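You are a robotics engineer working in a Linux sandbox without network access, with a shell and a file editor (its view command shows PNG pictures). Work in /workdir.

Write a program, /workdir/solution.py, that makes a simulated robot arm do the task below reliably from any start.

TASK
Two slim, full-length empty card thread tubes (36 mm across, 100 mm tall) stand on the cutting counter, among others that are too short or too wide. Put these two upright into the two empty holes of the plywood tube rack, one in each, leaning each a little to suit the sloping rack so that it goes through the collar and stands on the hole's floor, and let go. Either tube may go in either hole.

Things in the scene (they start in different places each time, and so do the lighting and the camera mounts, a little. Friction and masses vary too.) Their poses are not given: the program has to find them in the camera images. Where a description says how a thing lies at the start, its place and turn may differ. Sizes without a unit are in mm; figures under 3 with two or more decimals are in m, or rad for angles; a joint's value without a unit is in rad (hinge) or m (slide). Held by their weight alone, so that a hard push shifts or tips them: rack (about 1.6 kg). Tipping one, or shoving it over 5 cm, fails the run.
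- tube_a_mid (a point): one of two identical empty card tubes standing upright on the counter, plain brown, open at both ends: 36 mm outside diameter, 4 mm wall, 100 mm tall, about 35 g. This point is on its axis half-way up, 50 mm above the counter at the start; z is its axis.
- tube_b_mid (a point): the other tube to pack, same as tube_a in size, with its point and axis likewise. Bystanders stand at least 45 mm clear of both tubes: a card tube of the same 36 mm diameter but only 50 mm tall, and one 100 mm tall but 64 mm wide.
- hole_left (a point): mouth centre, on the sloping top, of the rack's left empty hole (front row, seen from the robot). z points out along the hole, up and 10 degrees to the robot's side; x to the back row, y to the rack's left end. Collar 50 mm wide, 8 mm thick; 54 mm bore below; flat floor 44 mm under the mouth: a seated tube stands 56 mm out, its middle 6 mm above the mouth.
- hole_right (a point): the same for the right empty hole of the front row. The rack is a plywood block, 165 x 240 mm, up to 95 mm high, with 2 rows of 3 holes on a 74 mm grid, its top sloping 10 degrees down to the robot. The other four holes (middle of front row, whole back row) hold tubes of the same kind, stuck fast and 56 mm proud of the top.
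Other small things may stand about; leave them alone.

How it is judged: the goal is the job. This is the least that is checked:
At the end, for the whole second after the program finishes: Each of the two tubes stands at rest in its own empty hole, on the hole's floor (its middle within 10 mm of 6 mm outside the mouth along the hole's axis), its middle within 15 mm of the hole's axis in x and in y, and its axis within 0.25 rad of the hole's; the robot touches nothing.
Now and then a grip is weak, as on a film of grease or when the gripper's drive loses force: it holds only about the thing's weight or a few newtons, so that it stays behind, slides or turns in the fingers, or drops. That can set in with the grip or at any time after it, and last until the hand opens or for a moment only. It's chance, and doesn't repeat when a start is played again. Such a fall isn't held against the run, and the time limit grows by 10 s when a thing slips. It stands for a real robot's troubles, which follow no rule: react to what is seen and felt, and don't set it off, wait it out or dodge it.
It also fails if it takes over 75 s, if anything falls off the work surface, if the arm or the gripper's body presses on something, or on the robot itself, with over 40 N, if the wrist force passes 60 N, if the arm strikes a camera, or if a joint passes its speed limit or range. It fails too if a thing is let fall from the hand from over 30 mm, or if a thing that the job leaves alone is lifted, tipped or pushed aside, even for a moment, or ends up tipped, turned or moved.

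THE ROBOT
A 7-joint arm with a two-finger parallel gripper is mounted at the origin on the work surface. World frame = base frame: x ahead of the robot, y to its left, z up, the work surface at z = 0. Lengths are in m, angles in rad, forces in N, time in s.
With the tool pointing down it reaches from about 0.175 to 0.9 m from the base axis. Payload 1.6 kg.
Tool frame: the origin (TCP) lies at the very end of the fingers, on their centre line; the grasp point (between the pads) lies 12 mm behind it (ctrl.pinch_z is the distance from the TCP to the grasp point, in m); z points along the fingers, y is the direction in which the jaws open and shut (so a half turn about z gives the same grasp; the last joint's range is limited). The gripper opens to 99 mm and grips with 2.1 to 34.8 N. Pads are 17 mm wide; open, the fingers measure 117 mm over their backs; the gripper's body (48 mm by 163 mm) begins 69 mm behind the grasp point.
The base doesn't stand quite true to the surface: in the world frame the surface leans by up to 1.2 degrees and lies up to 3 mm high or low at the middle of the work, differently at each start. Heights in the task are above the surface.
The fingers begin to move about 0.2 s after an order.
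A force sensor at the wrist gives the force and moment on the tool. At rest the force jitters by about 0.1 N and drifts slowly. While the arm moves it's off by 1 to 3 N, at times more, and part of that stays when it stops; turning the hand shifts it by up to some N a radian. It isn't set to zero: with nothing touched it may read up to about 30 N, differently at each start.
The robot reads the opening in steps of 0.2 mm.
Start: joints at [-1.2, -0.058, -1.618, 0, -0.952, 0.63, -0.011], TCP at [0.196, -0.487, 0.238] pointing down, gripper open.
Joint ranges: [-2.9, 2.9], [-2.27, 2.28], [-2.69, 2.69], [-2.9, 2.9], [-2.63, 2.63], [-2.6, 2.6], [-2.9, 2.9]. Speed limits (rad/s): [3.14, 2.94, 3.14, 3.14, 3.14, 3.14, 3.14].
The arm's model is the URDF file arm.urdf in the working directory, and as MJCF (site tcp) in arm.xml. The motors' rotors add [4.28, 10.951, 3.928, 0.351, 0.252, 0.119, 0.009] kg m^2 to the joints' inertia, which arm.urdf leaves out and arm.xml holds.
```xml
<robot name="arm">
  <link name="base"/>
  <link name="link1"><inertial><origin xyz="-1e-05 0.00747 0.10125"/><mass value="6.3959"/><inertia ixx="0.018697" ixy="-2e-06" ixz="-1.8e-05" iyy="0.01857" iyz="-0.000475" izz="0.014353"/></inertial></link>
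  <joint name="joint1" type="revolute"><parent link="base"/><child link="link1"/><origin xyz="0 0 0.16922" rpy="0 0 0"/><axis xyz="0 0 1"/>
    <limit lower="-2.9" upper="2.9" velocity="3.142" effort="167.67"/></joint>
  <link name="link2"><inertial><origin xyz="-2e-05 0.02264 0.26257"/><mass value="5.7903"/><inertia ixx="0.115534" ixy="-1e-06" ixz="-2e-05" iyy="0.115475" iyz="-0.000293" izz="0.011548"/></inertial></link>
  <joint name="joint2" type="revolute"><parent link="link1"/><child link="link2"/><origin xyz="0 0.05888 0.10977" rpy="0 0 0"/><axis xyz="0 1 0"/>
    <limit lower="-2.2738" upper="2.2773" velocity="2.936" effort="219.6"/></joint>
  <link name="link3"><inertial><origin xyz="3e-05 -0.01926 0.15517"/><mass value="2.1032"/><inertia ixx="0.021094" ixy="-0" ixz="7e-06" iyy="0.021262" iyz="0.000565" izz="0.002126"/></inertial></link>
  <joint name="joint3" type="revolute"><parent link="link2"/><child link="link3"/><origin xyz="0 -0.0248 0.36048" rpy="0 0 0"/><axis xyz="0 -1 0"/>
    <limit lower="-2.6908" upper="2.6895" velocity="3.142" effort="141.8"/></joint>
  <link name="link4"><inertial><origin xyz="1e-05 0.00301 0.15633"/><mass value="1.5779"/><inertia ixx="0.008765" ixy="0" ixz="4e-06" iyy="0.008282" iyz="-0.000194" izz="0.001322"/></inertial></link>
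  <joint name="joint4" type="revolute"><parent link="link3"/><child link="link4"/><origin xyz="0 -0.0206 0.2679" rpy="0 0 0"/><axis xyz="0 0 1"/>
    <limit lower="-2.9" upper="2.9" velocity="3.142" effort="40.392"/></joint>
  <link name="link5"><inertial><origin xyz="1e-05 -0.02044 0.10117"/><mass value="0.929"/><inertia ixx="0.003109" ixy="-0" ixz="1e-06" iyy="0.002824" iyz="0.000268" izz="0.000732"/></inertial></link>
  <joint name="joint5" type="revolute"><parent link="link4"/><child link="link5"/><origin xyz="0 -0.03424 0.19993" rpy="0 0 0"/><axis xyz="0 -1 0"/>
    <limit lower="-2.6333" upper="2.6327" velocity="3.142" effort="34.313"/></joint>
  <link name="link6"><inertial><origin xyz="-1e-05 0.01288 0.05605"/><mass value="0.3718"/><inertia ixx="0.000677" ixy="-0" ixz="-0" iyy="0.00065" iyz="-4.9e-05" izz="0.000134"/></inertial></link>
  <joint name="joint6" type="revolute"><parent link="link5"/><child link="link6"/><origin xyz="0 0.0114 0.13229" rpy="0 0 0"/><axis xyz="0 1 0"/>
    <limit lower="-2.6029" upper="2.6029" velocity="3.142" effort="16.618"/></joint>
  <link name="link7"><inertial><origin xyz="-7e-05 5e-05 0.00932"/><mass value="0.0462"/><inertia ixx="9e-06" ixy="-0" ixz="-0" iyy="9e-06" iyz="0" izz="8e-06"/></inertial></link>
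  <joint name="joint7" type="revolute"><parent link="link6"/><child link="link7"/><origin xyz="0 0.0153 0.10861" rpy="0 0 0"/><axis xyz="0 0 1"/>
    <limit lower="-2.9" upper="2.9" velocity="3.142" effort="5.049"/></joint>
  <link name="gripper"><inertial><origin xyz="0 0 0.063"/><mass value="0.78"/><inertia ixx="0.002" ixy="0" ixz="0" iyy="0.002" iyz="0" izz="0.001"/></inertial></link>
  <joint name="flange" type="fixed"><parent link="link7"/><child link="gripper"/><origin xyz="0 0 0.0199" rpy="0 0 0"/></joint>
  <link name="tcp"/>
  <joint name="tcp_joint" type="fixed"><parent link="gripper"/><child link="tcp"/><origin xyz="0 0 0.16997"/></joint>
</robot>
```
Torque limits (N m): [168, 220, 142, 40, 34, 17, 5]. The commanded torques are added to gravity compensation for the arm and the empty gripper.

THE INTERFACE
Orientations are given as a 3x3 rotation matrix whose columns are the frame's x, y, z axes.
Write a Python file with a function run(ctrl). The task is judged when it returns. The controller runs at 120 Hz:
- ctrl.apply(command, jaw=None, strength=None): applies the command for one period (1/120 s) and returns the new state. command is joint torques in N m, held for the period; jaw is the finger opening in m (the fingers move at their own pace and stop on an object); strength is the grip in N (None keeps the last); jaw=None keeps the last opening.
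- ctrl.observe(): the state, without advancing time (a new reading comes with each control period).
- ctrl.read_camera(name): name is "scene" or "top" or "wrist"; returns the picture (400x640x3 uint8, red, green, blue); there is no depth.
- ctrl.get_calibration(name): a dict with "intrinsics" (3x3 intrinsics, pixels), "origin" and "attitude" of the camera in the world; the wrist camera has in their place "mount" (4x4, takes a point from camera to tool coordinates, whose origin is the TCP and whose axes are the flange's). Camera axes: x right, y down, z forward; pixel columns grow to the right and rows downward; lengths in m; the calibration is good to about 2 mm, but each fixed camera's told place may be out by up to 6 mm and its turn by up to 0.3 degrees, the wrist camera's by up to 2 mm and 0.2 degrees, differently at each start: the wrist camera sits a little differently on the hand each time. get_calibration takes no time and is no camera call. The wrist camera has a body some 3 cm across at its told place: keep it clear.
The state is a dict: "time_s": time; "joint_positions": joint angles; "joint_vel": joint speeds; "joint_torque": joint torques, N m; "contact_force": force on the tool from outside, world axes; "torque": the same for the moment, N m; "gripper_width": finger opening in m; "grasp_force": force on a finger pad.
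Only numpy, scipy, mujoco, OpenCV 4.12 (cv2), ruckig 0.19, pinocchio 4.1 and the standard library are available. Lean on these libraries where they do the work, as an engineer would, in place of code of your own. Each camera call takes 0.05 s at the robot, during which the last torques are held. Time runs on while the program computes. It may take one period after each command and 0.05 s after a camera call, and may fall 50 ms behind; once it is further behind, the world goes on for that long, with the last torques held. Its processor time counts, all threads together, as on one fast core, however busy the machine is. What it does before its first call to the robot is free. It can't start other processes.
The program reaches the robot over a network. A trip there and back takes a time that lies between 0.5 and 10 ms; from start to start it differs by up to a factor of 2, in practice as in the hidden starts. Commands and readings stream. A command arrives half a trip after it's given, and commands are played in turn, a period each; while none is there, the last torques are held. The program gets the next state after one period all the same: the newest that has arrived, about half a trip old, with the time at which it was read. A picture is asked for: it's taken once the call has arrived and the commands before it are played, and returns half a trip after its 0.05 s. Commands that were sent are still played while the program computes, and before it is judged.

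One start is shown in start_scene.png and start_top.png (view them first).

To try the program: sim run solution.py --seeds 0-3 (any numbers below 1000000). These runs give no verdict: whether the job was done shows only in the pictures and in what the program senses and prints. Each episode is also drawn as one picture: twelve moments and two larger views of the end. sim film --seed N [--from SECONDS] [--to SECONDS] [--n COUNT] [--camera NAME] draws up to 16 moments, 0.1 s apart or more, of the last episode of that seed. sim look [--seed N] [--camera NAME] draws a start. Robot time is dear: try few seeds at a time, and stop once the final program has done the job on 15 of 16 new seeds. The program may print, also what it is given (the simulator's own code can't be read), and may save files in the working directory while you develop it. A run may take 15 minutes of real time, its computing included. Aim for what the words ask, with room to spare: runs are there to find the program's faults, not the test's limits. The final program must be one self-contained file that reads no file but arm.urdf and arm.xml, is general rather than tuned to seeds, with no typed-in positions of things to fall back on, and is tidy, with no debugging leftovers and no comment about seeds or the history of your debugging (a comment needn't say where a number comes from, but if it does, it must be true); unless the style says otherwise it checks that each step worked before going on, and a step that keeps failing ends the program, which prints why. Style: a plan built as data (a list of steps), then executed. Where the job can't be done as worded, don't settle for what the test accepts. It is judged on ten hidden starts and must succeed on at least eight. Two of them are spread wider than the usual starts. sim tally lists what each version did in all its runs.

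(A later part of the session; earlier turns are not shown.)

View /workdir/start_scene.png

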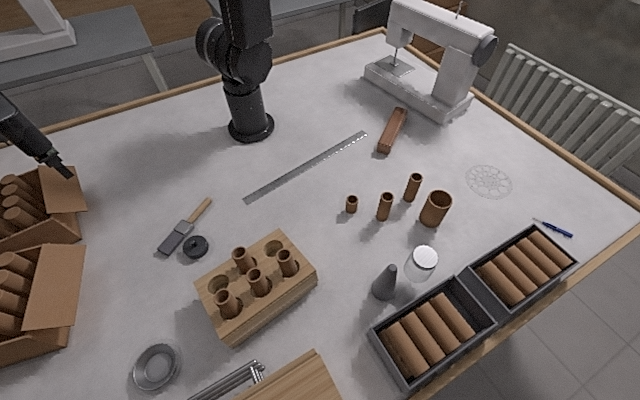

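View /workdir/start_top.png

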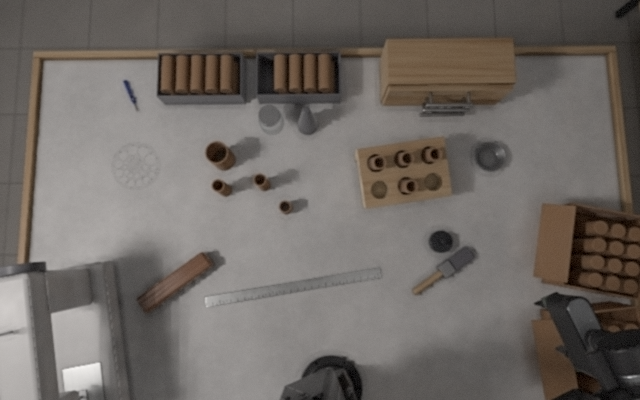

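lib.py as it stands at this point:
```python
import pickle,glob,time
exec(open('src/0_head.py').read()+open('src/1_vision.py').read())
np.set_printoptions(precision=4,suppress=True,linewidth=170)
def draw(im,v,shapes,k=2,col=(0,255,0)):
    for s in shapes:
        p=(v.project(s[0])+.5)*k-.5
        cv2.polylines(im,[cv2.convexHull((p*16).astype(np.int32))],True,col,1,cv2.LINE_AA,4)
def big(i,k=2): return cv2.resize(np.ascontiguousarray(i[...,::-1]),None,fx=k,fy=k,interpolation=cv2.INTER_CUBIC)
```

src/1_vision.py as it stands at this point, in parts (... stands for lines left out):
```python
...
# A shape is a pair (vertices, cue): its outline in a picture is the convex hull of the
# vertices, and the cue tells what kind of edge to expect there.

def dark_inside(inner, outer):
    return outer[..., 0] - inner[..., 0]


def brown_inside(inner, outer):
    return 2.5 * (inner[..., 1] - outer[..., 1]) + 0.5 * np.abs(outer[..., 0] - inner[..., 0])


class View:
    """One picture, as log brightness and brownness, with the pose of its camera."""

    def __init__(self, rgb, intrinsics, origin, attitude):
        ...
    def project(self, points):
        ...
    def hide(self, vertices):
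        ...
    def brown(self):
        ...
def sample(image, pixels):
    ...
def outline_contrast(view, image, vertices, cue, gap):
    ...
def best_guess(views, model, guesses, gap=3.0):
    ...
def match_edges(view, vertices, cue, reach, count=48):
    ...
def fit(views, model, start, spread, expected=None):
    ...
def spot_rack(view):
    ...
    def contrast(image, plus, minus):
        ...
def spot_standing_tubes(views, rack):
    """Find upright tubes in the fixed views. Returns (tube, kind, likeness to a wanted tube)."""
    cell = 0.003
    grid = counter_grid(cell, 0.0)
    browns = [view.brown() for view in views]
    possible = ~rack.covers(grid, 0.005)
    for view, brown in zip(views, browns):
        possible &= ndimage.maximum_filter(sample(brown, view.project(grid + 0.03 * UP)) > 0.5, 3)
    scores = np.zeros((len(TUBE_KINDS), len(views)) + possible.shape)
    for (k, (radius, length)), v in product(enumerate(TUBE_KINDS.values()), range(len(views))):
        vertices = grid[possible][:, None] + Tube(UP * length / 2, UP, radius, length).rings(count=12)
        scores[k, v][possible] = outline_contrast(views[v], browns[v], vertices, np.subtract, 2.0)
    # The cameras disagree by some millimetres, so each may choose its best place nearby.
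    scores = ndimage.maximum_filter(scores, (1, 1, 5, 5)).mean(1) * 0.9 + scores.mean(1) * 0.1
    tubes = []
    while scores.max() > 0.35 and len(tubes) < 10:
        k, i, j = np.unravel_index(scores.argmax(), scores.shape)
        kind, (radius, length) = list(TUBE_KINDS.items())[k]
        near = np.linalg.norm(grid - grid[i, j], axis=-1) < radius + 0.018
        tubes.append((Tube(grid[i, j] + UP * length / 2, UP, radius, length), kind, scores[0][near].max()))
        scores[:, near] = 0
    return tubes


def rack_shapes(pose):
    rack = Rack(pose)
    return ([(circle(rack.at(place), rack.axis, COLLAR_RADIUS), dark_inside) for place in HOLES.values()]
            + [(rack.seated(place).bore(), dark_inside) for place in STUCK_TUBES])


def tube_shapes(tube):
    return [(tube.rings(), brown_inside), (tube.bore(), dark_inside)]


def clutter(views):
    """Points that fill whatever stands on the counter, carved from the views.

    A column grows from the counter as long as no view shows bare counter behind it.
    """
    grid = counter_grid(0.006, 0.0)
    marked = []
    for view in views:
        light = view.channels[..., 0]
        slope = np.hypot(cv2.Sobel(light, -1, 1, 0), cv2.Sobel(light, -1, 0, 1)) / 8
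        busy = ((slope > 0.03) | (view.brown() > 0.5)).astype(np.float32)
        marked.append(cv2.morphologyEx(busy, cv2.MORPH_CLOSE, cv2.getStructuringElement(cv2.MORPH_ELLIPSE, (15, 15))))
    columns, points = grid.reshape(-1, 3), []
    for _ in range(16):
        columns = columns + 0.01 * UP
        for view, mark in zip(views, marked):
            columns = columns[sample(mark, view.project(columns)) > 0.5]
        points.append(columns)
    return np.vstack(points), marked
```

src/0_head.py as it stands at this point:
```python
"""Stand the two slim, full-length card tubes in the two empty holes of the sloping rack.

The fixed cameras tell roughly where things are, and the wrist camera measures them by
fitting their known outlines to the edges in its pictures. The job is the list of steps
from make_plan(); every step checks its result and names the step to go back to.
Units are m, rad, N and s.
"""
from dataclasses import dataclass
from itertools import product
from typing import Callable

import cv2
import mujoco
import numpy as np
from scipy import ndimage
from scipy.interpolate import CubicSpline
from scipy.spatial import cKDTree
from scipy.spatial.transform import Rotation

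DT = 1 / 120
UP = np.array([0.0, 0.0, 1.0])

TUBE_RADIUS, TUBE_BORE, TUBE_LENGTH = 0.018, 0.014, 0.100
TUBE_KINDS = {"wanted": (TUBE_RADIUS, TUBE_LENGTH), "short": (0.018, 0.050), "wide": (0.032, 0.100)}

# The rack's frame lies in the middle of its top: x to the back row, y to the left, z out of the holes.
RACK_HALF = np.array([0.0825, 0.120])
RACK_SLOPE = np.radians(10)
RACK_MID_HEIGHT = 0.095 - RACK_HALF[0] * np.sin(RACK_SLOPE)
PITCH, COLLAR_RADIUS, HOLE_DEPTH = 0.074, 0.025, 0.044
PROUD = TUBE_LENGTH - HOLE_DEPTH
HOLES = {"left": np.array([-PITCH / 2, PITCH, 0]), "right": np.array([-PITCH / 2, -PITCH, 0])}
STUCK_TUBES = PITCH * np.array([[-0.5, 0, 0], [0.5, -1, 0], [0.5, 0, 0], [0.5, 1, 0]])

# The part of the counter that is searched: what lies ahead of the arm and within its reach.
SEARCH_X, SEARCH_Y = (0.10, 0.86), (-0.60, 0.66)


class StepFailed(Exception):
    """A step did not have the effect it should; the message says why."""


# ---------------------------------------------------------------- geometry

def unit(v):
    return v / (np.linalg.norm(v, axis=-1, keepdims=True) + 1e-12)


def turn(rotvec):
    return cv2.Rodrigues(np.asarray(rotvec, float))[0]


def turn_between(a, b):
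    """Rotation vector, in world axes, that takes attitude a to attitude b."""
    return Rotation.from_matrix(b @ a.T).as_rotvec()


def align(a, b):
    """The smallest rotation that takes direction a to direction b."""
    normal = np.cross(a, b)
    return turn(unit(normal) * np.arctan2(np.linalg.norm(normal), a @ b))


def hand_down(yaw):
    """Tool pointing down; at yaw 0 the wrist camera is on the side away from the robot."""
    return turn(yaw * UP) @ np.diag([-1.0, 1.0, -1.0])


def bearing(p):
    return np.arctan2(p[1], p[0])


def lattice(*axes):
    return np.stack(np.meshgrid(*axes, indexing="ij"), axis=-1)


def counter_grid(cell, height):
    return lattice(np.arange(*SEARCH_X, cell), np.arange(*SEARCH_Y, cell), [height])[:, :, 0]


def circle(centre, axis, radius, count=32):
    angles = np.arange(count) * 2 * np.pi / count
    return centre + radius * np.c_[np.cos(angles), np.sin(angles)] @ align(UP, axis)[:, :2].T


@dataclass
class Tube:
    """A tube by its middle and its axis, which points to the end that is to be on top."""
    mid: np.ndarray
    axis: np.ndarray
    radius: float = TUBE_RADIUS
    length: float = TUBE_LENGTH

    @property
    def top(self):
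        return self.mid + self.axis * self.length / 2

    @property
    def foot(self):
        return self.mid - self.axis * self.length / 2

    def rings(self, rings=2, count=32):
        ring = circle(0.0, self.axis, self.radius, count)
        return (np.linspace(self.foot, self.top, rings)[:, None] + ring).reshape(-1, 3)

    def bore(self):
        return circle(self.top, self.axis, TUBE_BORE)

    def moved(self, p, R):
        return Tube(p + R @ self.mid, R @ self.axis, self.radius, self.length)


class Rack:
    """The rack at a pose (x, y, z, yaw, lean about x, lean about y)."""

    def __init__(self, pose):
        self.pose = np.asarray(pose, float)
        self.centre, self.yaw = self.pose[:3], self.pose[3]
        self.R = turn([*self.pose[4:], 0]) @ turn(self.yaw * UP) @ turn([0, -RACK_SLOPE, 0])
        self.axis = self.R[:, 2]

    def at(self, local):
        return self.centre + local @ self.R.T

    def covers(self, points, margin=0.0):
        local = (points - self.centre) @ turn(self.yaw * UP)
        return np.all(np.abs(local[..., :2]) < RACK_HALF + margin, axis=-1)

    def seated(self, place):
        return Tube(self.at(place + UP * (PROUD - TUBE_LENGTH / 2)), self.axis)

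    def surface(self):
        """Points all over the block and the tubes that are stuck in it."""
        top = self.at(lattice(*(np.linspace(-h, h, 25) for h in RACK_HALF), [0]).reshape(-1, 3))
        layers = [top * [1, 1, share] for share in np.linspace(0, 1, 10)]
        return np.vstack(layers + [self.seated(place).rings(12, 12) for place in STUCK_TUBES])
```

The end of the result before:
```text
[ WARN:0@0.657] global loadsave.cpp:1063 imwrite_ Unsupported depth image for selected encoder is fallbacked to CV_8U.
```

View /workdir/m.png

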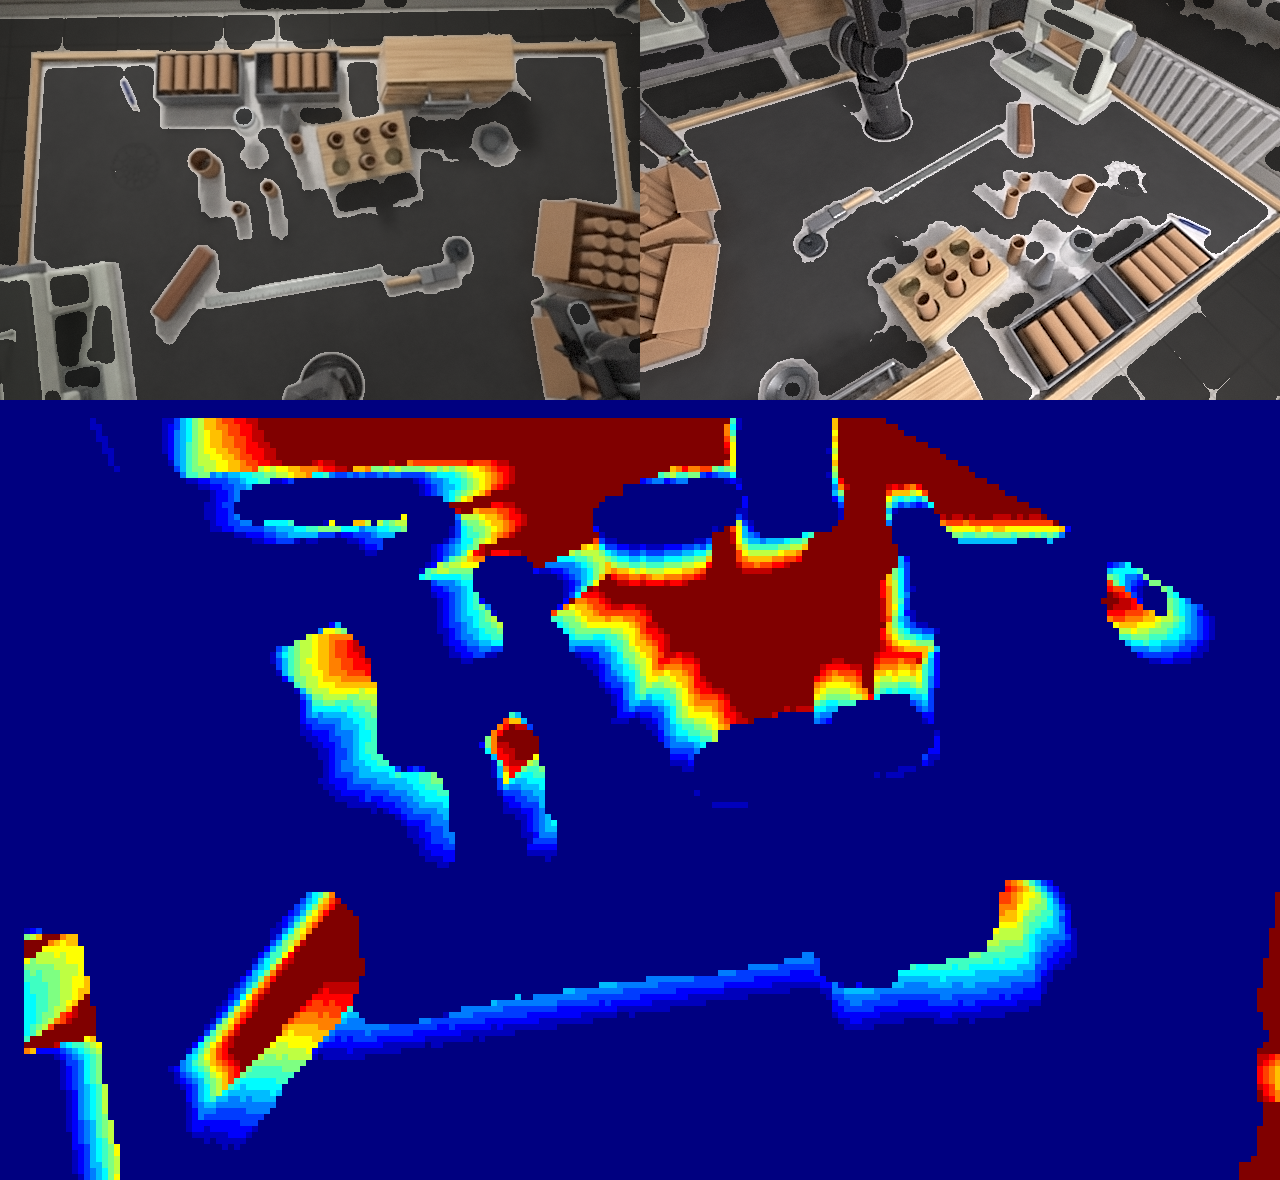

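```bash
cd /workdir; python3 - <<'E'
s=open('src/1_vision.py').read()
s=s[:s.index('def clutter(views)')]
s=s.replace('''def rack_shapes(pose):''','''def spot_lying_tubes(view, earlier, rack):
    """Find tubes lying on the counter that were not there in the earlier view, best first."""
    grid = counter_grid(0.004, TUBE_RADIUS)
    brown, pixels = view.brown(), view.project(grid)
    is_brown = sample(brown, pixels) > 0.5
    new = ndimage.binary_opening(is_brown & (sample(earlier.brown(), pixels) < 0.3), iterations=2)
    places = grid[ndimage.binary_dilation(new, iterations=6) & ndimage.binary_erosion(is_brown) & ~rack.covers(grid)]
    if not len(places):
        return []
    axes = circle(0.0, UP, 1.0, 36)[:18]
    scores = np.array([outline_contrast(view, brown, places[:, None] + Tube(0 * UP, axis).rings(count=12),
                                        np.subtract, 2.0) for axis in axes])
    tubes = []
    while scores.max() > 0.4:
        a, p = np.unravel_index(scores.argmax(), scores.shape)
        tubes.append(Tube(places[p], axes[a]))
        scores[:, np.linalg.norm(places - places[p], axis=1) < 0.05] = 0
    return tubes


def carve_clutter(views):
    """Points that fill whatever may stand on the counter. Shadows make this an overestimate.

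    A column grows from the counter as long as no view shows bare counter behind it.
    """
    marks = []
    for view in views:
        light = view.channels[..., 0]
        slope = np.hypot(cv2.Sobel(light, -1, 1, 0), cv2.Sobel(light, -1, 0, 1)) / 8
        busy = ((slope > 0.03) | (view.brown() > 0.5)).astype(np.uint8)
        grown = cv2.dilate(busy, cv2.getStructuringElement(cv2.MORPH_ELLIPSE, (19, 19)))
        marks.append(cv2.erode(grown, cv2.getStructuringElement(cv2.MORPH_ELLIPSE, (23, 23))).astype(np.float32))
    columns, points = counter_grid(0.008, 0.0).reshape(-1, 3), []
    for _ in range(14):
        columns = columns + 0.01 * UP
        for view, mark in zip(views, marks):
            columns = columns[sample(mark, view.project(columns)) > 0.5]
        points.append(columns)
    return np.vstack(points)


def rack_shapes(pose):''')
s+='''def shifts(*spans):
    """All combinations of offsets, from one (half range, step) per parameter; None stays put."""
    axes = [[0] if span is None else np.arange(-span[0], span[0] + 1e-9, span[1]) for span in spans]
    return lattice(*axes).reshape(-1, len(spans))


def fit_rack(views, rough):
    guess = best_guess(views, rack_shapes, rough.pose + shifts((0.016, 0.004), (0.016, 0.004), None,
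                                                               (0.04, 0.04), None, None))
    expected = np.r_[guess[:2], RACK_MID_HEIGHT, guess[3], 0, 0]
    pose, match = fit(views, rack_shapes, guess, [0.02, 0.02, 0.005, 0.1, 0.005, 0.005], expected)
    if np.median(match) < 0.6:
        raise StepFailed("the rack's holes do not show where they should")
    return Rack(pose)


def fit_free_tube(views, rough):
    """Measure a tube that stands or lies on the counter; None if no wanted tube is there."""
    def tube_at(x):
        return Tube(x[:3], turn(x[3] * UP) @ rough.axis)

    def model(x):
        return tube_shapes(tube_at(x))[:2 if rough.upright else 1]

    start = np.r_[rough.mid, 0]
    height, swivel = ((0.006, 0.006), None) if rough.upright else (None, (0.2, 0.1))
    guess = best_guess(views, model, start + shifts((0.016, 0.004), (0.016, 0.004), height, swivel))
    x, match = fit(views, model, guess, [0.02, 0.02, 0.01, 0.2])
    return tube_at(x) if match.min() > 0.5 and abs(x[2] - start[2]) < 0.02 else None


def fit_held_tube(view, expected, pinch):
    """Measure the tube between the pads, where it may have slid or swung; all in tool coordinates."""
    def tube_at(x):
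        slide, swing, forward, sideways = x
        R = turn([0, swing, 0])
        offset = slide * expected.axis + forward * np.cross([0, 1, 0], expected.axis) + [0, sideways, 0]
        return expected.moved(pinch + R @ (offset - pinch), R)

    def model(x):
        return tube_shapes(tube_at(x))

    spread, unmoved = [0.01, 0.05, 0.002, 0.002], np.zeros(4)
    x, match = fit([view], model, unmoved, spread)
    if match.min() < 0.7:
        guess = best_guess([view], model, shifts((0.04, 0.004), (0.6, 0.06), (0.003, 0.003), None))
        x, match = max((x, match), fit([view], model, guess, spread), key=lambda result: result[1].sum())
    if match.mean() < 0.45:
        raise StepFailed("the tube does not show between the fingers")
    return tube_at(x)


def fit_tube_in_hole(view, rack, place):
    """Measure a tube that has its foot in a hole, by its top rim; None if the hole is empty."""
    def model(x):
        top = rack.at(place + x)
        return [(circle(top, rack.axis, TUBE_BORE), dark_inside), (circle(top, rack.axis, TUBE_RADIUS), any_edge)]

    guess = best_guess([view], model, PROUD * UP + shifts((0.03, 0.003), (0.03, 0.003), None), gap=2.0)
    x, match = fit([view], model, guess, [0.01, 0.01, 0.003])
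    if match[0] < 0.7 or match[1] < 0.4 or abs(x[2] - PROUD) > 0.02:
        return None
    # Further off the hole's axis than the collar's play, the rim must be that of a leaning tube.
    off_axis, play = x * [1, 1, 0], COLLAR_RADIUS - TUBE_RADIUS
    axis = rack.R @ unit(PROUD * UP + unit(off_axis) * max(0.0, np.linalg.norm(off_axis) - play))
    return Tube(rack.at(place + x) - axis * TUBE_LENGTH / 2, axis)


'''
s=s.replace('''def brown_inside(inner, outer):
    return 2.5 * (inner[..., 1] - outer[..., 1]) + 0.5 * np.abs(outer[..., 0] - inner[..., 0])''','''def any_edge(inner, outer):
    return np.abs(dark_inside(inner, outer))


def brown_inside(inner, outer):
    return 2.5 * (inner[..., 1] - outer[..., 1]) + 0.5 * any_edge(inner, outer)''')
open('src/1_vision.py','w').write(s)
s=open('src/0_head.py').read()
s=s.replace('''    def rings(self''','''    @property
    def upright(self):
        return self.axis[2] > 0.7

    def rings(self''')
s=s.replace('''HOLES = {"left": np.array([-PITCH / 2, PITCH, 0]), "right": np.array([-PITCH / 2, -PITCH, 0])}''','''HOLES = {"right": np.array([-PITCH / 2, -PITCH, 0]), "left": np.array([-PITCH / 2, PITCH, 0])}''')
s=s.replace('''

class StepFailed''','''
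GRIP_DEPTH = 0.028      # from the tube's top to the grasp point
GRIP_FORCE = 25.0
JAW_WIDE, JAW_APPROACH, JAW_RELEASE = 0.099, 0.058, 0.050
SAFE_HEIGHT = 0.175     # of the lowest point of hand and load while crossing the counter
TOUCH_FORCE, BUMP_FORCE = 4.0, 9.0
MAX_FAILURES = 3        # of any one step


class StepFailed''')
s=s.replace('''    normal = np.cross(a, b)
    return turn(unit(normal) * np.arctan2(np.linalg.norm(normal), a @ b))''','''    return np.eye(3) - np.outer(a + b, a + b) / (1 + a @ b + 1e-12) + 2 * np.outer(b, a)''')
s=s.replace('''@ align(UP, axis)[:, :2].T''','''@ align(UP, np.copysign(1, axis[2]) * axis)[:, :2].T''')
open('src/0_head.py','w').write(s)
E
cat > src/2_arm.py <<'E'
# ---------------------------------------------------------------- the robot

def hand_boxes(opening):
    """The fingers, their carriages and the gripper's body as (low, high) corners in tool coordinates."""
    y = opening / 2
    one_side = np.array([[(-0.0085, y, -0.045), (0.0085, y + 0.009, 0.0)],
                         [(-0.012, y, -0.065), (0.012, y + 0.014, -0.045)],
                         [(-0.015, y, -0.081), (0.015, y + 0.040, -0.062)]])
    return [*one_side, *(one_side * [1, -1, 1]), np.array([(-0.024, -0.082, -0.15), (0.024, 0.082, -0.081)])]


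def box_points(box, spacing=np.inf):
    axes = [np.linspace(low, high, 2 + int(abs(high - low) / spacing)) for low, high in box.T]
    return lattice(*axes).reshape(-1, 3)


def hand_points(opening):
    return np.vstack([box_points(box, 0.02) for box in hand_boxes(opening)])


class Robot:
    """Kinematics, torque control along smooth paths, the gripper and the cameras."""

    POSTURE = np.array([0.0, 0.0, -1.55, 0.0, -0.95, 0.63, 0.0])
    FRICTION = np.array([1.9, 1.5, 1.4, 0.3, 0.32, 0.2, 0.06])
    DAMPING = np.array([0.5, 0.5, 0.3, 0.15, 0.15, 0.15, 0.15])
    EXTRA_STIFFNESS = np.array([0, 0, 0, 0, 0, 10.0, 4.0])
    BANDWIDTH = 20.0
    JOINT_SPEED, JOINT_ACCELERATION, ACCELERATION = 2.0, 7.0, 2.0

    def __init__(self, ctrl):
        self.model = mujoco.MjModel.from_xml_path("arm.xml")
        self.model.opt.gravity[:] = 0
        self.data = mujoco.MjData(self.model)
        self.limits = self.model.jnt_range[:, 1] - 0.1
        self.ctrl = ctrl
        self.pinch = -ctrl.pinch_z * UP
        self.mount = ctrl.get_calibration("wrist")["mount"]
        self.state = ctrl.observe()
        self.goal = self.state["joint_positions"].copy()
        self.force = self.state["contact_force"].copy()
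        self.integral = np.zeros(7)
        self.jaw = JAW_WIDE

    def fk(self, q):
        self.data.qpos[:] = q
        mujoco.mj_kinematics(self.model, self.data)
        return self.data.site_xpos[0].copy(), self.data.site_xmat[0].reshape(3, 3).copy()

    def pose(self):
        return self.fk(self.state["joint_positions"])

    def forearm(self, q):
        """Points along the arm from its fourth joint to the gripper."""
        self.fk(q)
        return np.linspace(self.data.xpos[4:7], self.data.xpos[5:8], 4).reshape(-1, 3)

    def ik(self, p, R, near=None):
        """Joint angles for a tool pose, close to the given ones or else to the usual posture."""
        if near is None:
            q = self.POSTURE.copy()
            q[0] = bearing(p - 0.3 * R[:, 2])
            q[6] = q[0] - bearing(-align(R[:, 2], -UP) @ R[:, 0])
        else:
            q = near.copy()
        J = np.zeros((6, 7))
        for _ in range(30):
            p_now, R_now = self.fk(q)
            error = np.r_[p - p_now, turn_between(R_now, R)]
            if np.abs(error).max() < 1e-5:
                if near is None:
                    q[6] = (q[6] + np.pi) % (2 * np.pi) - np.pi
                if np.all(np.abs(q) < self.limits):
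                    return q
                break
            mujoco.mj_comPos(self.model, self.data)
            mujoco.mj_jacSite(self.model, self.data, J[:3], J[3:], 0)
            step = J.T @ np.linalg.solve(J @ J.T + 1e-4 * np.eye(6), error)
            q += step / max(1.0, np.abs(step).max() / 0.3)
        raise StepFailed(f"the hand cannot reach {p.round(3)}")

    def send(self, torque):
        self.state = self.ctrl.apply(torque, jaw=self.jaw, strength=GRIP_FORCE)
        self.force += 0.4 * (self.state["contact_force"] - self.force)

    def tick(self, speed=np.zeros(7), acceleration=np.zeros(7)):
        """One period of computed-torque control towards self.goal."""
        error, w = self.goal - self.state["joint_positions"], self.BANDWIDTH
        self.data.qpos[:], self.data.qvel[:] = self.goal, speed
        mujoco.mj_forward(self.model, self.data)
        spring, drive = np.zeros(7), np.zeros(7)
        mujoco.mj_mulM(self.model, self.data, spring, w * w * error)
        mujoco.mj_mulM(self.model, self.data, drive, acceleration + 1.6 * w * (speed - self.state["joint_vel"]))
        spring += self.EXTRA_STIFFNESS * error
        self.integral = np.clip(self.integral + 4.0 * DT * spring, -2 * self.FRICTION, 2 * self.FRICTION)
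        friction = self.FRICTION * np.tanh(speed / 0.01) + self.DAMPING * speed
        self.send(spring + drive + self.integral + friction + self.data.qfrc_bias)

    def wait(self, seconds):
        for _ in range(round(seconds / DT)):
            self.tick()

    def rest(self):
        """Settle and leave the arm to gravity compensation and friction, to look or to think."""
        self.wait(0.1)
        for _ in range(60):
            if np.abs(self.state["joint_vel"]).max() < 0.006:
                break
            self.tick()
        self.integral[:] = 0
        self.send(np.zeros(7))

    def follow(self, knots, speed, stop):
        """Run through evenly spaced joint knots with minimum jerk. True if stop() cut it short."""
        s = np.linspace(0, 1, len(knots))
        path = CubicSpline(s, knots)
        length = np.linalg.norm(np.diff([self.fk(q)[0] for q in knots], axis=0), axis=1).sum()
        sweep = np.abs(path(s, 1)).max()
        ticks = int(max(0.25, 1.875 * length / speed, 1.875 * sweep / self.JOINT_SPEED,
                        np.sqrt(5.8 * length / self.ACCELERATION), np.sqrt(5.8 * sweep / self.JOINT_ACCELERATION)) / DT)
        duration = ticks * DT
        for t in np.arange(1, ticks + 1) / ticks:
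            u = t ** 3 * (10 - 15 * t + 6 * t * t)
            du, ddu = 30 * (t * (1 - t)) ** 2 / duration, 60 * t * (1 - t) * (1 - 2 * t) / duration ** 2
            self.goal = path(u)
            self.tick(path(u, 1) * du, path(u, 2) * du * du + path(u, 1) * ddu)
            if stop():
                self.goal = self.state["joint_positions"].copy()
                self.wait(0.1)
                return True
        return False

    def glide(self, p, R, speed=0.4, force_limit=np.inf):
        """Move the tool in a straight line. True if it met the force limit and stopped."""
        p0, R0 = self.fk(self.goal)
        swing, free = turn_between(R0, R), self.force.copy()
        knots = [self.goal]
        for u in np.linspace(0, 1, 4 + int(np.linalg.norm(p - p0) / 0.04 + np.linalg.norm(swing) / 0.2))[1:]:
            knots.append(self.ik(p0 + u * (p - p0), turn(u * swing) @ R0, knots[-1]))
        return self.follow(knots, speed, lambda: np.linalg.norm(self.force - free) > force_limit)

    def shift(self, offset, speed=0.4, force_limit=np.inf):
        p, R = self.fk(self.goal)
        return self.glide(p + offset, R, speed, force_limit)

    def lowest(self, p, R, load=None):
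        """Height of the lowest point of the hand and of the tube in it."""
        points = [box_points(box) for box in hand_boxes(self.jaw)] + ([load.rings(count=8)] if load else [])
        return p[2] + (np.vstack(points) @ R[2]).min()

    def raised(self, p, R, load=None):
        return p + UP * max(0.0, SAFE_HEIGHT - self.lowest(p, R, load))

    def rise(self, load=None):
        p, R = self.fk(self.goal)
        if self.lowest(p, R, load) < SAFE_HEIGHT - 0.005:
            self.glide(self.raised(p, R, load), R)

    def travel(self, q, load=None):
        """Rise to a safe height, then swing over to joint angles q without dipping below it."""
        self.rise(load)
        knots = np.linspace(self.goal, q, 6)
        for knot in knots[1:-1]:
            p, R = self.fk(knot)
            knot[:] = self.ik(self.raised(p, R, load), R, knot)
        self.follow(knots, 0.6 if load else 0.9, lambda: False)

    def set_jaw(self, opening):
        """Order an opening and wait until the fingers are there or stand still."""
        self.jaw = opening
        widths = []
        for _ in range(round(2.0 / DT)):
            self.tick()
            widths.append(self.state["gripper_width"])
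            if abs(widths[-1] - opening) < 0.001 or (len(widths) > 0.45 / DT and np.ptp(widths[-15:]) < 0.0003):
                break

    def holds_tube(self):
        return abs(self.state["gripper_width"] - 2 * TUBE_RADIUS) < 0.005 and self.jaw == 0

    def fixed_view(self, name):
        told = self.ctrl.get_calibration(name)
        return View(self.ctrl.read_camera(name), told["intrinsics"], told["origin"], told["attitude"])

    def wrist_view(self, in_tool_frame=False):
        self.rest()
        view = View(self.ctrl.read_camera("wrist"), self.ctrl.get_calibration("wrist")["intrinsics"],
                    self.mount[:3, 3], self.mount[:3, :3])
        for box in hand_boxes(self.state["gripper_width"]):
            view.hide(box_points(box))
        if not in_tool_frame:
            p, R = self.pose()
            view.origin, view.attitude = p + R @ view.origin, R @ view.attitude
        return view


E
cat > src/3_job.py <<'E'
# ---------------------------------------------------------------- the steps

class Job:
    """What is known about the scene, and the steps that act on it."""

    def __init__(self, ctrl):
        self.robot = Robot(ctrl)
        self.parked = self.robot.goal.copy()    # the arm starts out of the fixed cameras' way
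        self.first_view = None
        self.rack = None
        self.filled = set()     # holes with a seated tube
        self.askew = {}         # hole -> tube that leans in it
        self.candidates = []    # tubes on the counter that look like the wanted ones
        self.bystanders = []
        self.fixtures = None    # points on the robot's base and the fixed cameras
        self.clutter = None     # points where something may be
        self.target = None      # the tube being fetched, in the world
        self.held = None        # the tube in the hand, in tool coordinates
        self.way_out = None     # the offset that takes the open fingers off their tube

    # -- choosing poses

    def obstacles(self, hole):
        tubes = self.candidates + self.bystanders + [self.rack.seated(HOLES[name]) for name in self.filled]
        tubes += [tube for name, tube in self.askew.items() if name != hole]
        return cKDTree(np.vstack([self.rack.surface(), self.fixtures] + [tube.rings(15, 16) for tube in tubes]))

    def rank_poses(self, options, opening, obstacles, floor=0.0):
        """Of (p, R, cost) options, the (p, R) that are in reach and clear of things, best first."""
        robot, hand, ranked = self.robot, hand_points(opening), []
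        for p, R, cost in options:
            try:
                high = robot.ik(p + SAFE_HEIGHT * UP, R)
                low = robot.ik(p, R, high)
            except StepFailed:
                continue
            arm = np.vstack([robot.forearm(low), robot.forearm(high)])
            points = np.vstack([p + hand @ R.T, p + R @ robot.mount[:3, 3], arm])
            radii = np.r_[np.zeros(len(hand)), 0.025, np.full(len(arm), 0.055)]
            room = (obstacles.query(points, distance_upper_bound=0.08)[0] - radii).min()
            if room < 0.004 or (points[:, 2] - radii).min() < floor or np.any(np.abs(low) > robot.limits - 0.1):
                continue
            crowding = np.mean(self.clutter.query(points, distance_upper_bound=0.07)[0] < radii + 0.01)
            ranked.append((cost + 200 * max(0.0, 0.018 - room) + 20 * crowding, p, R))
        return [(p, R) for _, p, R in sorted(ranked, key=lambda option: option[0])]

    def rack_side_yaw(self):
        """The hand's yaw at the rack: jaws up and down the slope, so that the pads carry the tube's lean."""
        return self.rack.yaw - np.pi / 2

    def grasp_options(self, tube):
        """Ways to take a tube near one end: along it if it stands, aslant over either end if it lies."""
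        now = self.robot.pose()[1]
        if tube.upright:
            for yaw in np.radians(np.arange(0, 360, 15)):
                R = align(UP, tube.axis) @ hand_down(yaw)
                grip = tube.top - GRIP_DEPTH * tube.axis
                yield grip - R @ self.robot.pinch, R, 0.3 * np.linalg.norm(turn_between(now, R))
            return
        for end, half_turn, slant in product((1, -1), (0, np.pi), np.radians([45, 30, 15])):
            axis = end * tube.axis
            R = turn(slant * np.cross(UP, axis)) @ hand_down(bearing(axis) + half_turn)
            grip = tube.mid + (TUBE_LENGTH / 2 - GRIP_DEPTH) * axis + 0.002 * UP
            yield grip - R @ self.robot.pinch, R, -2 * slant

    def seating_options(self, held, hole):
        """Hand poses that put the held tube on the hole's floor."""
        seat = self.rack.seated(HOLES[hole])
        usual = align(UP, seat.axis) @ hand_down(self.rack_side_yaw())
        usual = align(usual @ held.axis, seat.axis) @ usual
        for spin in np.radians(np.arange(-180, 180, 20)):
            R = turn(spin * seat.axis) @ usual
            yield seat.mid - R @ held.mid, R, (1.0 if held.axis[2] < -0.95 else 0.1) * abs(spin)

    def look_from_above(self, point, yaw, height):
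        """A wrist picture with the camera over a point and the TCP at the given height."""
        robot, R = self.robot, hand_down(yaw)
        robot.travel(robot.ik(np.r_[(point - R @ robot.mount[:3, 3])[:2], height], R))
        return robot.wrist_view()

    def check_hold(self):
        """Measure the tube in the hand anew. Returns how far its foot has moved there."""
        if not self.robot.holds_tube():
            raise StepFailed("the tube has slipped out of the fingers")
        before = self.held
        self.held = fit_held_tube(self.robot.wrist_view(in_tool_frame=True), before, self.robot.pinch)
        return np.linalg.norm(self.held.foot - before.foot)

    def foot_in_hole(self, hole):
        """The held tube's foot from the hole's mouth, in the rack's axes."""
        return (self.held.moved(*self.robot.pose()).foot - self.rack.at(HOLES[hole])) @ self.rack.R

    def inspect_hole(self, view, hole):
        tube = fit_tube_in_hole(view, self.rack, HOLES[hole])
        self.filled.discard(hole)
        self.askew.pop(hole, None)
        if tube and tube.axis @ self.rack.axis > np.cos(0.1):
            self.filled.add(hole)
        elif tube:
            self.askew[hole] = tube

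    # -- steps

    def survey(self):
        robot = self.robot
        if self.first_view:
            robot.travel(self.parked)
        robot.rest()
        top, _ = views = [robot.fixed_view("top"), robot.fixed_view("scene")]
        self.rack = self.rack or spot_rack(top)
        if not self.first_view:
            self.first_view, self.clutter = top, cKDTree(carve_clutter(views))
            posts = [Tube(0.2 * UP, UP, 0.11, 0.4)] + [Tube(view.origin, UP, 0.08, 0.16) for view in views]
            self.fixtures = np.vstack([post.rings(20) for post in posts])
        self.candidates, self.bystanders = [], []
        lying = spot_lying_tubes(top, self.first_view, self.rack)
        for tube, likeness in spot_standing_tubes(views, self.rack):
            if likeness > 0.7 or all(np.linalg.norm(tube.foot - other.mid) > 0.06 for other in lying):
                (self.candidates if likeness > 0.5 else self.bystanders).append(tube)
        self.candidates = lying + self.candidates

    def measure_rack(self):
        self.robot.jaw = JAW_WIDE
        views = [self.look_from_above(self.rack.at(place * [1, 0.6, 0]), self.rack_side_yaw(), 0.22)
                 for place in HOLES.values()]
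        self.rack = fit_rack(views, self.rack)
        for view, hole in zip(views, HOLES):
            self.inspect_hole(view, hole)

    def measure_tube(self, hole):
        self.target = self.askew.get(hole)
        while self.candidates and not self.target:
            seen = self.candidates.pop(0)
            rough = Tube(seen.foot + seen.axis * TUBE_LENGTH / 2, seen.axis)
            yaw = bearing(rough.mid) - np.pi / 2
            self.robot.jaw = JAW_APPROACH
            views = [self.look_from_above(rough.mid + side * hand_down(yaw)[:, 1], yaw, SAFE_HEIGHT)
                     for side in (0.045, -0.045)]
            self.target = fit_free_tube(views, rough)
            if not self.target:
                self.bystanders.append(seen)
        if not self.target:
            raise StepFailed("no slim, full-length tube is to be seen on the counter")

    def grasp(self, hole):
        robot, tube, obstacles = self.robot, self.target, self.obstacles(hole)
        floor = tube.rings()[:, 2].min()
        for p, R in self.rank_poses(self.grasp_options(tube), JAW_APPROACH, obstacles, floor):
            held = Tube(tube.mid, -np.sign(tube.axis @ R[:, 2]) * tube.axis).moved(-R.T @ p, R.T)
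            if tube.upright or self.rank_poses(self.seating_options(held, hole), JAW_RELEASE, obstacles):
                break
        else:
            raise StepFailed("there is no room for the hand at the tube")
        robot.jaw = JAW_APPROACH
        way_out = 0.055 * (tube.axis if tube.upright else UP)
        robot.travel(robot.ik(robot.raised(p + way_out, R), R))
        if robot.glide(p + way_out, R, 0.3, BUMP_FORCE) or robot.glide(p, R, 0.12, BUMP_FORCE):
            raise StepFailed("the hand met something on its way to the tube")
        self.way_out = way_out
        robot.set_jaw(0.0)
        if not robot.holds_tube():
            raise StepFailed(f"the fingers closed to {robot.state['gripper_width'] * 1000:.0f} mm, not on the tube")
        self.held = held

    def lift(self, hole):
        self.check_hold()
        self.robot.shift(0.015 * unit(self.way_out), 0.1)
        if self.check_hold() > 0.006:
            raise StepFailed("the tube slides in the fingers")
        if self.askew.pop(hole, None):
            self.robot.shift(HOLE_DEPTH * unit(self.way_out), 0.1)
        self.way_out = None
        self.robot.rise(self.held)
        self.check_hold()

    def carry(self, hole):
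        robot = self.robot
        poses = self.rank_poses(self.seating_options(self.held, hole), JAW_RELEASE, self.obstacles(hole))
        if not poses:
            raise StepFailed("there is no room for the hand at the hole")
        p, R = poses[0]
        p = p + (HOLE_DEPTH + 0.06) * self.rack.axis
        robot.travel(robot.ik(robot.raised(p, R, self.held), R), self.held)
        self.check_hold()

    def line_up(self, hole):
        """Bring the tube onto the hole's axis, its foot a little above the mouth."""
        robot, axis = self.robot, self.rack.axis
        for _ in range(MAX_FAILURES):
            R = robot.fk(robot.goal)[1]
            R = align(R @ self.held.axis, axis) @ R
            robot.glide(self.rack.at(HOLES[hole] + 0.015 * UP) - R @ self.held.foot, R, 0.25, BUMP_FORCE)
            self.check_hold()
            if np.linalg.norm(self.foot_in_hole(hole)[:2]) < 0.003:
                return
        raise StepFailed("the tube does not stay lined up with the hole")

    def insert(self, hole):
        """Go down the hole until its floor is felt."""
        robot, axis = self.robot, self.rack.axis
        for _ in range(MAX_FAILURES):
            self.line_up(hole)
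            if not robot.shift(-(self.foot_in_hole(hole)[2] + HOLE_DEPTH - 0.006) * axis, 0.08, 1.5 * TOUCH_FORCE):
                robot.shift(-0.011 * axis, 0.02, TOUCH_FORCE)
            self.check_hold()
            if self.foot_in_hole(hole)[2] < 0.008 - HOLE_DEPTH:
                self.way_out = 0.075 * axis
                return
            robot.shift((0.015 - self.foot_in_hole(hole)[2]) * axis, 0.1)
        raise StepFailed("the tube does not go down to the hole's floor")

    def release(self, hole):
        self.robot.set_jaw(JAW_RELEASE)
        if self.robot.state["gripper_width"] < JAW_RELEASE - 0.004:
            raise StepFailed("the fingers do not open")
        self.robot.shift(self.way_out, 0.25)
        self.held = self.way_out = None

    def check_seated(self, hole):
        self.robot.rise()
        self.robot.set_jaw(JAW_WIDE)
        self.inspect_hole(self.robot.wrist_view(), hole)
        if hole not in self.filled:
            raise StepFailed("the tube does not stand straight in the hole")

    def free_hand(self):
        """Put a tube that is still held back where it was taken, and move clear with open fingers."""
        robot = self.robot
        if self.held and robot.holds_tube():
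            p, R = self.pickup
            if self.way_out is None:
                robot.travel(robot.ik(robot.raised(p, R, self.held), R), self.held)
            gap = self.held.moved(p, R).rings()[:, 2].min() - self.target.rings()[:, 2].min()
            p = p - min(gap, 0.0) * UP
            if not robot.glide(p + 0.006 * UP, R, 0.2, BUMP_FORCE):
                robot.shift(-0.008 * UP, 0.02, TOUCH_FORCE)
        robot.set_jaw(JAW_APPROACH)
        if self.way_out is not None:
            robot.shift(self.way_out, 0.25)
        self.held = self.way_out = None
        robot.rise()


# ---------------------------------------------------------------- the plan

@dataclass(frozen=True)
class Step:
    action: Callable
    hole: str = None    # the hole that the step works for; it is left out once that hole is filled

    def __str__(self):
        return self.action.__name__.replace("_", " ") + (f" ({self.hole} hole)" if self.hole else "")


def make_plan():
    per_hole = [Job.measure_tube, Job.grasp, Job.lift, Job.carry, Job.insert, Job.release, Job.check_seated]
    return [Step(Job.survey), Step(Job.measure_rack)] + [Step(action, hole) for hole in HOLES for action in per_hole]


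def execute(job, plan):
    """Work through the plan. After a failed step, free the hand and take it from the top."""
    pending, failures = list(plan), []
    while pending:
        step = pending.pop(0)
        if step.hole in job.filled:
            continue
        try:
            step.action(job, *([step.hole] if step.hole else []))
        except StepFailed as reason:
            print(f"{job.robot.state['time_s']:.1f} s: step '{step}' failed: {reason}")
            failures.append(step)
            if failures.count(step) >= MAX_FAILURES:
                print(f"Giving up: step '{step}' has failed {MAX_FAILURES} times.")
                return
            pending = [Step(Job.free_hand)] + plan
    print(f"{job.robot.state['time_s']:.1f} s: both tubes stand in the rack.")


def run(ctrl):
    cv2.setNumThreads(1)
    job = Job(ctrl)
    execute(job, make_plan())
    job.robot.rest()
E
python3 - <<'E'
s=open('/workdir/src/3_job.py').read()
s=s.replace("        self.held = held\n","        self.held, self.pickup = held, (p, R)\n").replace("        self.held = None        #","        self.pickup = None      # the hand's pose when it took that tube\n        self.held = None        #")
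open('/workdir/src/3_job.py','w').write(s)
s=open('/workdir/src/1_vision.py').read()
s=s.replace("Returns (tube, kind, likeness to a wanted tube).","Returns (tube, likeness to a wanted tube), most alike first.").replace("kind, (radius, length) = list(TUBE_KINDS.items())[k]","radius, length = list(TUBE_KINDS.values())[k]").replace("length), kind, scores","length), scores").replace("        scores[:, near] = 0\n    return tubes","        scores[:, near] = 0\n    return sorted(tubes, key=lambda found: -found[1])")
open('/workdir/src/1_vision.py','w').write(s)
E
cat > src/dev.txt <<'E'

# ======== development wrapper
import pickle
np.set_printoptions(precision=4,suppress=True,linewidth=170)
_run=run; REC={'pics':[],'log':[],'fits':[]}; CUR={}
_vi=View.__init__
def _v(self,rgb,*a): _vi(self,rgb,*a); self.rgb=rgb
View.__init__=_v
_fit=fit
def fit(views,model,*a,**k):
    x,m=_fit(views,model,*a,**k); n=model.__qualname__.split('.')[0]
    if VERB: print('    ',n,x,m.round(2))
    REC['fits'].append((n,CUR['t'],[(v.rgb,v.K,v.origin,v.attitude) for v in views],[s[0] for s in model(x)],x,m))
    return x,m
_sst=spot_standing_tubes
def spot_standing_tubes(v,r):
    T=_sst(v,r); print('    tubes',[(t.mid[:2].round(2).tolist(),t.radius,t.length,round(float(l),2)) for t,l in T[:4]],'rack',r.pose[:4])
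    REC['fits'].append(('survey',CUR['t'],[(w.rgb,w.K,w.origin,w.attitude) for w in v],[t.rings() for t,l in T]+[s[0] for s in rack_shapes(r.pose)],r.pose,np.array([l for t,l in T])))
    return T
def _wrap(n):
    f=getattr(Job,n)
    def g(self,*a):
        CUR['step']=n; CUR['t0']=CUR['t']; CUR[n]=CUR.get(n,0)+1
        if VERB: print(f"{CUR['t']:.1f}",n,*a)
        r=f(self,*a)
        if n=='insert': print('     foot',self.foot_in_hole(*a))
        return r
    g.__name__=n; setattr(Job,n,g)
for _n in 'survey measure_rack measure_tube grasp lift carry insert release check_seated free_hand'.split(): _wrap(_n)
class Tap:
    def __init__(s,c,drop): s.c=c; s.drop=drop; s.on=False
    def __getattr__(s,n): return getattr(s.c,n)
    def apply(s,tq,jaw=None,strength=None):
        d=s.drop
        if d and CUR.get('step')==d[0] and CUR[d[0]]==d[1] and CUR['t']-CUR['t0']>d[2]: s.on=True; s.drop=None; print('INJECT',d,CUR['t'])
        if s.on and jaw>0: s.on=False
        if s.on:
            CUR.setdefault('ti',CUR['t'])
            if CUR['t']-CUR['ti']<.5: jaw=.042
        st=s.c.apply(tq,jaw=jaw,strength=strength); CUR['t']=st['time_s']
        REC['log'].append((st['time_s'],st['gripper_width'],st['grasp_force'],*st['contact_force'],*st['joint_positions']))
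        return st
def run(ctrl):
    CUR.clear(); CUR['t']=0
    for v in REC.values(): v.clear()
    k=int(abs(ctrl.get_calibration('top')['origin'][0])*1e6); print('key',k)
    try: _run(Tap(ctrl,DROPS[k%len(DROPS)] if DROPS else None))
    finally: pickle.dump(REC,open(f'data/r_{k}.pkl','wb'))
E
cat > mk.sh <<'E'
cat src/[0-3]_*.py > solution.py
(cat solution.py; echo "VERB=${1:-1}; DROPS=${2:-[]}"; cat src/dev.txt) > dev.py
E
cat > show.py <<'E'
from lib import *
import sys
R=pickle.load(open(f'data/r_{sys.argv[1]}.pkl','rb')); t0,t1=(map(float,sys.argv[2:4]) if len(sys.argv)>2 else (0,99))
O=[]
for n,t,vs,S,x,m in R['fits']:
  if t0<=t<=t1:
    for v in vs:
        im=big(v[0],1); draw(im,View(*v),[(s,0) for s in S],1); cv2.putText(im,f'{t:.1f} {n} {m.round(2)}',(5,390),0,.5,(0,255,255)); O.append(im)
O=O[:15]
while len(O)%3: O.append(O[0]*0)
cv2.imwrite('m.png',np.vstack([np.hstack(O[i:i+3]) for i in range(0,len(O),3)]))
E
sh mk.sh; sim run dev.py --seeds 1
```

```text
seed 1: ran (73.68 s, 7.04 s of it while the program computed)
  peaks (forces smoothed over 0.04 s; joint_speed as a share of its limit): {'wrist_N': 14.57, 'joint_speed': 0.64}
  printed:
    key 385706
    0.0 survey
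        tubes [([0.66, 0.09], 0.018, 0.1, 0.93), ([0.54, 0.17], 0.018, 0.1, 0.92), ([0.48, 0.26], 0.018, 0.05, 0.53), ([0.61, 0.34], 0.032, 0.1, 0.49)] rack [ 0.64   -0.096   0.0807  0.1396]
    0.1 measure_rack
         rack_shapes [ 0.6479 -0.1028  0.076   0.1792 -0.0016  0.009 ] [0.92 0.88 0.72 0.9  0.94 0.96]
         fit_tube_in_hole [0.0066 0.0116 0.0566] [0.27 0.56]
         fit_tube_in_hole [ 0.0093 -0.0013  0.0565] [0.15 0.67]
    2.8 measure_tube right
         fit_free_tube [0.6701 0.085  0.0455 0.    ] [0.95 0.86]
    4.5 grasp right
    6.9 lift right
         fit_held_tube [-0.0002 -0.0003 -0.0005  0.0007] [1.   0.32]
         fit_held_tube [-0.0357  0.0608 -0.0024  0.0003] [0.7  0.29]
         fit_held_tube [-0.0005 -0.0033 -0.0002  0.0001] [1.   0.32]
         fit_held_tube [-0.0195 -0.4091 -0.0028  0.0007] [0.08 0.77]
         fit_held_tube [-0.0023 -0.0039 -0.0009 -0.0001] [1.   0.33]
         fit_held_tube [-0.0142 -0.1714 -0.0028  0.0011] [0.23 0.79]
    8.7 carry right
         fit_held_tube [ 0.0001 -0.0059  0.0005  0.0003] [0.59 0.48]
         fit_held_tube [-0.0152 -0.3    -0.0022  0.0005] [0.4  0.84]
    9.9 insert right
         fit_held_tube [0.0007 0.0132 0.0004 0.0005] [0.33 0.9 ]
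         fit_held_tube [-0.0042 -0.1961 -0.0014  0.    ] [0.38 0.67]
         fit_held_tube [0.0014 0.0171 0.001  0.0001] [0.38 0.86]
         fit_held_tube [-0.0039 -0.1736 -0.0009 -0.0002] [0.17 0.73]
         fit_held_tube [ 0.0009  0.0326 -0.      0.    ] [0.26 0.86]
         fit_held_tube [-0.0034 -0.1636 -0.0002 -0.0004] [0.43 0.7 ]
         fit_held_tube [-0.0003 -0.009  -0.0002  0.0001] [0.32 0.78]
         fit_held_tube [-0.0048 -0.3032 -0.0007  0.    ] [0.37 0.47]
         fit_held_tube [ 0.0007  0.0327  0.0003 -0.    ] [0.33 0.74]
         fit_held_tube [-0.0045 -0.1502 -0.0036 -0.    ] [0.38 0.58]
         fit_held_tube [0.0006 0.0044 0.0006 0.    ] [0.35 0.79]
         fit_held_tube [-0.003  -0.1655 -0.0005 -0.0004] [0.36 0.54]
         fit_held_tube [0.0004 0.0069 0.0004 0.0001] [0.35 0.81]
         fit_held_tube [-0.0027 -0.1649  0.0002  0.0004] [0.26 0.58]
    18.5 s: step 'insert (right hole)' failed: the tube does not go down to the hole's floor
    18.5 free_hand
    23.2 survey
        tubes [([0.54, 0.17], 0.018, 0.1, 0.92), ([0.66, 0.09], 0.018, 0.1, 0.9), ([0.48, 0.26], 0.018, 0.05, 0.52), ([0.61, 0.34], 0.032, 0.1, 0.49)] rack [ 0.6479 -0.1028  0.076   0.1792]
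    25.0 measure_rack
         rack_shapes [ 0.6478 -0.1028  0.0761  0.1783 -0.0026  0.0091] [0.9  0.84 0.69 0.88 0.92 0.9 ]
         fit_tube_in_hole [0.0097 0.012  0.0557] [0.42 0.4 ]
         fit_tube_in_hole [ 0.0062 -0.0114  0.0564] [0.35 0.4 ]
    27.3 measure_tube right
         fit_free_tube [0.5432 0.1618 0.0463 0.    ] [0.98 0.85]
    29.2 grasp right
    32.1 lift right
         fit_held_tube [ 0.003   0.0511 -0.0008  0.0011] [0.86 0.5 ]
         fit_held_tube [-0.0172 -0.4977 -0.0033  0.0005] [0.07 0.74]
         fit_held_tube [ 0.0006 -0.0113 -0.0006  0.0002] [0.87 0.33]
         fit_held_tube [-0.0075 -0.0456 -0.0044  0.0005] [1.   0.82]
    32.8 s: step 'lift (right hole)' failed: the tube slides in the fingers
    32.8 free_hand
    35.2 survey
        tubes [([0.54, 0.17], 0.018, 0.1, 0.91), ([0.66, 0.09], 0.018, 0.1, 0.91), ([0.48, 0.26], 0.018, 0.05, 0.52), ([0.61, 0.34], 0.032, 0.1, 0.49)] rack [ 0.6478 -0.1028  0.0761  0.1783]
    37.0 measure_rack
         rack_shapes [ 0.6479 -0.1028  0.0762  0.179  -0.0021  0.0086] [0.92 0.85 0.69 0.83 0.91 0.87]
         fit_tube_in_hole [0.0099 0.0121 0.0566] [0.44 0.38]
         fit_tube_in_hole [ 0.0062 -0.0114  0.0557] [0.33 0.4 ]
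    39.4 measure_tube right
         fit_free_tube [0.5435 0.1628 0.0464 0.    ] [0.95 0.83]
    41.2 grasp right
    44.2 lift right
         fit_held_tube [ 0.0028  0.0495 -0.0011  0.0011] [0.86 0.61]
         fit_held_tube [-0.0173 -0.4946 -0.0036  0.0006] [0.11 0.81]
         fit_held_tube [ 0.0004 -0.0106 -0.0007  0.0003] [0.87 0.33]
         fit_held_tube [-0.0196 -0.5183 -0.0031  0.    ] [0.04 0.93]
         fit_held_tube [-0.0012 -0.0088 -0.001   0.0005] [1.   0.52]
         fit_held_tube [-0.0065 -0.0538 -0.0024  0.0009] [0.53 1.  ]
    45.9 carry right
         fit_held_tube [0.0011 0.0014 0.0003 0.0004] [0.35 1.  ]
         fit_held_tube [-0.0113 -0.4729  0.0035  0.0004] [0.26 0.72]
    47.6 insert right
         fit_held_tube [0.0023 0.0112 0.0008 0.0002] [0.59 0.95]
         fit_held_tube [-0.0068 -0.163   0.0004 -0.0005] [0.3 1. ]
         fit_held_tube [-0.0002 -0.0003 -0.0002  0.0001] [0.56 0.95]
         fit_held_tube [-0.016  -0.5824  0.0029 -0.0004] [0.29 0.71]
         foot [ 0.0008  0.0001 -0.0453]
    51.0 release right
    52.1 check_seated right
         fit_tube_in_hole [0.0007 0.0022 0.0546] [1.   0.62]
    53.0 measure_tube left
         fit_free_tube [0.6702 0.0831 0.0453 0.    ] [0.94 0.85]
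    54.8 grasp left
    57.2 lift left
         fit_held_tube [-0.0006  0.0045 -0.0001  0.0007] [0.81 0.26]
         fit_held_tube [-0.02   -0.421  -0.0034  0.0013] [0.11 0.74]
         fit_held_tube [-0.0008 -0.0032 -0.0005  0.0004] [0.94 0.4 ]
         fit_held_tube [-0.0203 -0.6004 -0.0003 -0.0003] [0.11 0.57]
         fit_held_tube [-0.0022 -0.0038 -0.0009 -0.0005] [0.94 0.35]
         fit_held_tube [-0.0157 -0.2434 -0.0032  0.0008] [0.13 0.76]
    59.0 carry left
         fit_held_tube [-0.0019 -0.0123 -0.0007  0.0003] [0.71 0.43]
         fit_held_tube [-0.0137 -0.2292 -0.0028  0.0009] [0.22 0.9 ]
    60.0 insert left
         fit_held_tube [-0.0005  0.0034 -0.0003  0.    ] [0.88 0.45]
         fit_held_tube [-0.0082 -0.1878  0.      0.0012] [0.45 0.96]
         fit_held_tube [ 0.0014 -0.0002  0.0011  0.    ] [0.23 0.96]
         fit_held_tube [-0.0036  0.0103 -0.0028 -0.0004] [0.26 0.86]
         fit_held_tube [ 0.0007 -0.0012  0.0007  0.0001] [0.39 0.92]
         fit_held_tube [-0.0075 -0.2369 -0.0018 -0.0006] [0.21 0.83]
         fit_held_tube [ 0.0009 -0.0028  0.0006  0.0001] [0.3  0.96]
         fit_held_tube [-0.0017  0.0447 -0.0023 -0.0003] [0.36 0.96]
         fit_held_tube [0.0015 0.0155 0.0006 0.0002] [0.33 0.96]
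         fit_held_tube [-0.0071 -0.3346  0.0002  0.0001] [0.35 0.7 ]
         fit_held_tube [ 0.001  -0.0125  0.0011  0.0001] [0.43 0.96]
         fit_held_tube [-0.0119 -0.4262 -0.0036 -0.0003] [0.32 0.52]
         fit_held_tube [ 0.0004  0.0216 -0.0003  0.0001] [0.29 1.  ]
         fit_held_tube [-0.0021  0.0387 -0.0023 -0.0004] [0.48 0.96]
         fit_held_tube [0.0013 0.0035 0.0007 0.0002] [0.33 0.96]
         fit_held_tube [-0.0049 -0.0701 -0.002  -0.0003] [0.3  0.82]
         fit_held_tube [-0.0004  0.0075 -0.0004 -0.    ] [0.52 0.96]
         fit_held_tube [-0.0123 -0.4653 -0.0032 -0.0003] [0.5  0.54]
         foot [-0.      0.0006 -0.0492]
    70.1 release left
    71.2 check_seated left
         fit_tube_in_hole [-0.0034  0.0051  0.0547] [0.9  0.69]
    72.0 s: both tubes stand in the rack.
seed 1 drawn, picture: /workdir/pics/film_3_1.png
1 run
```

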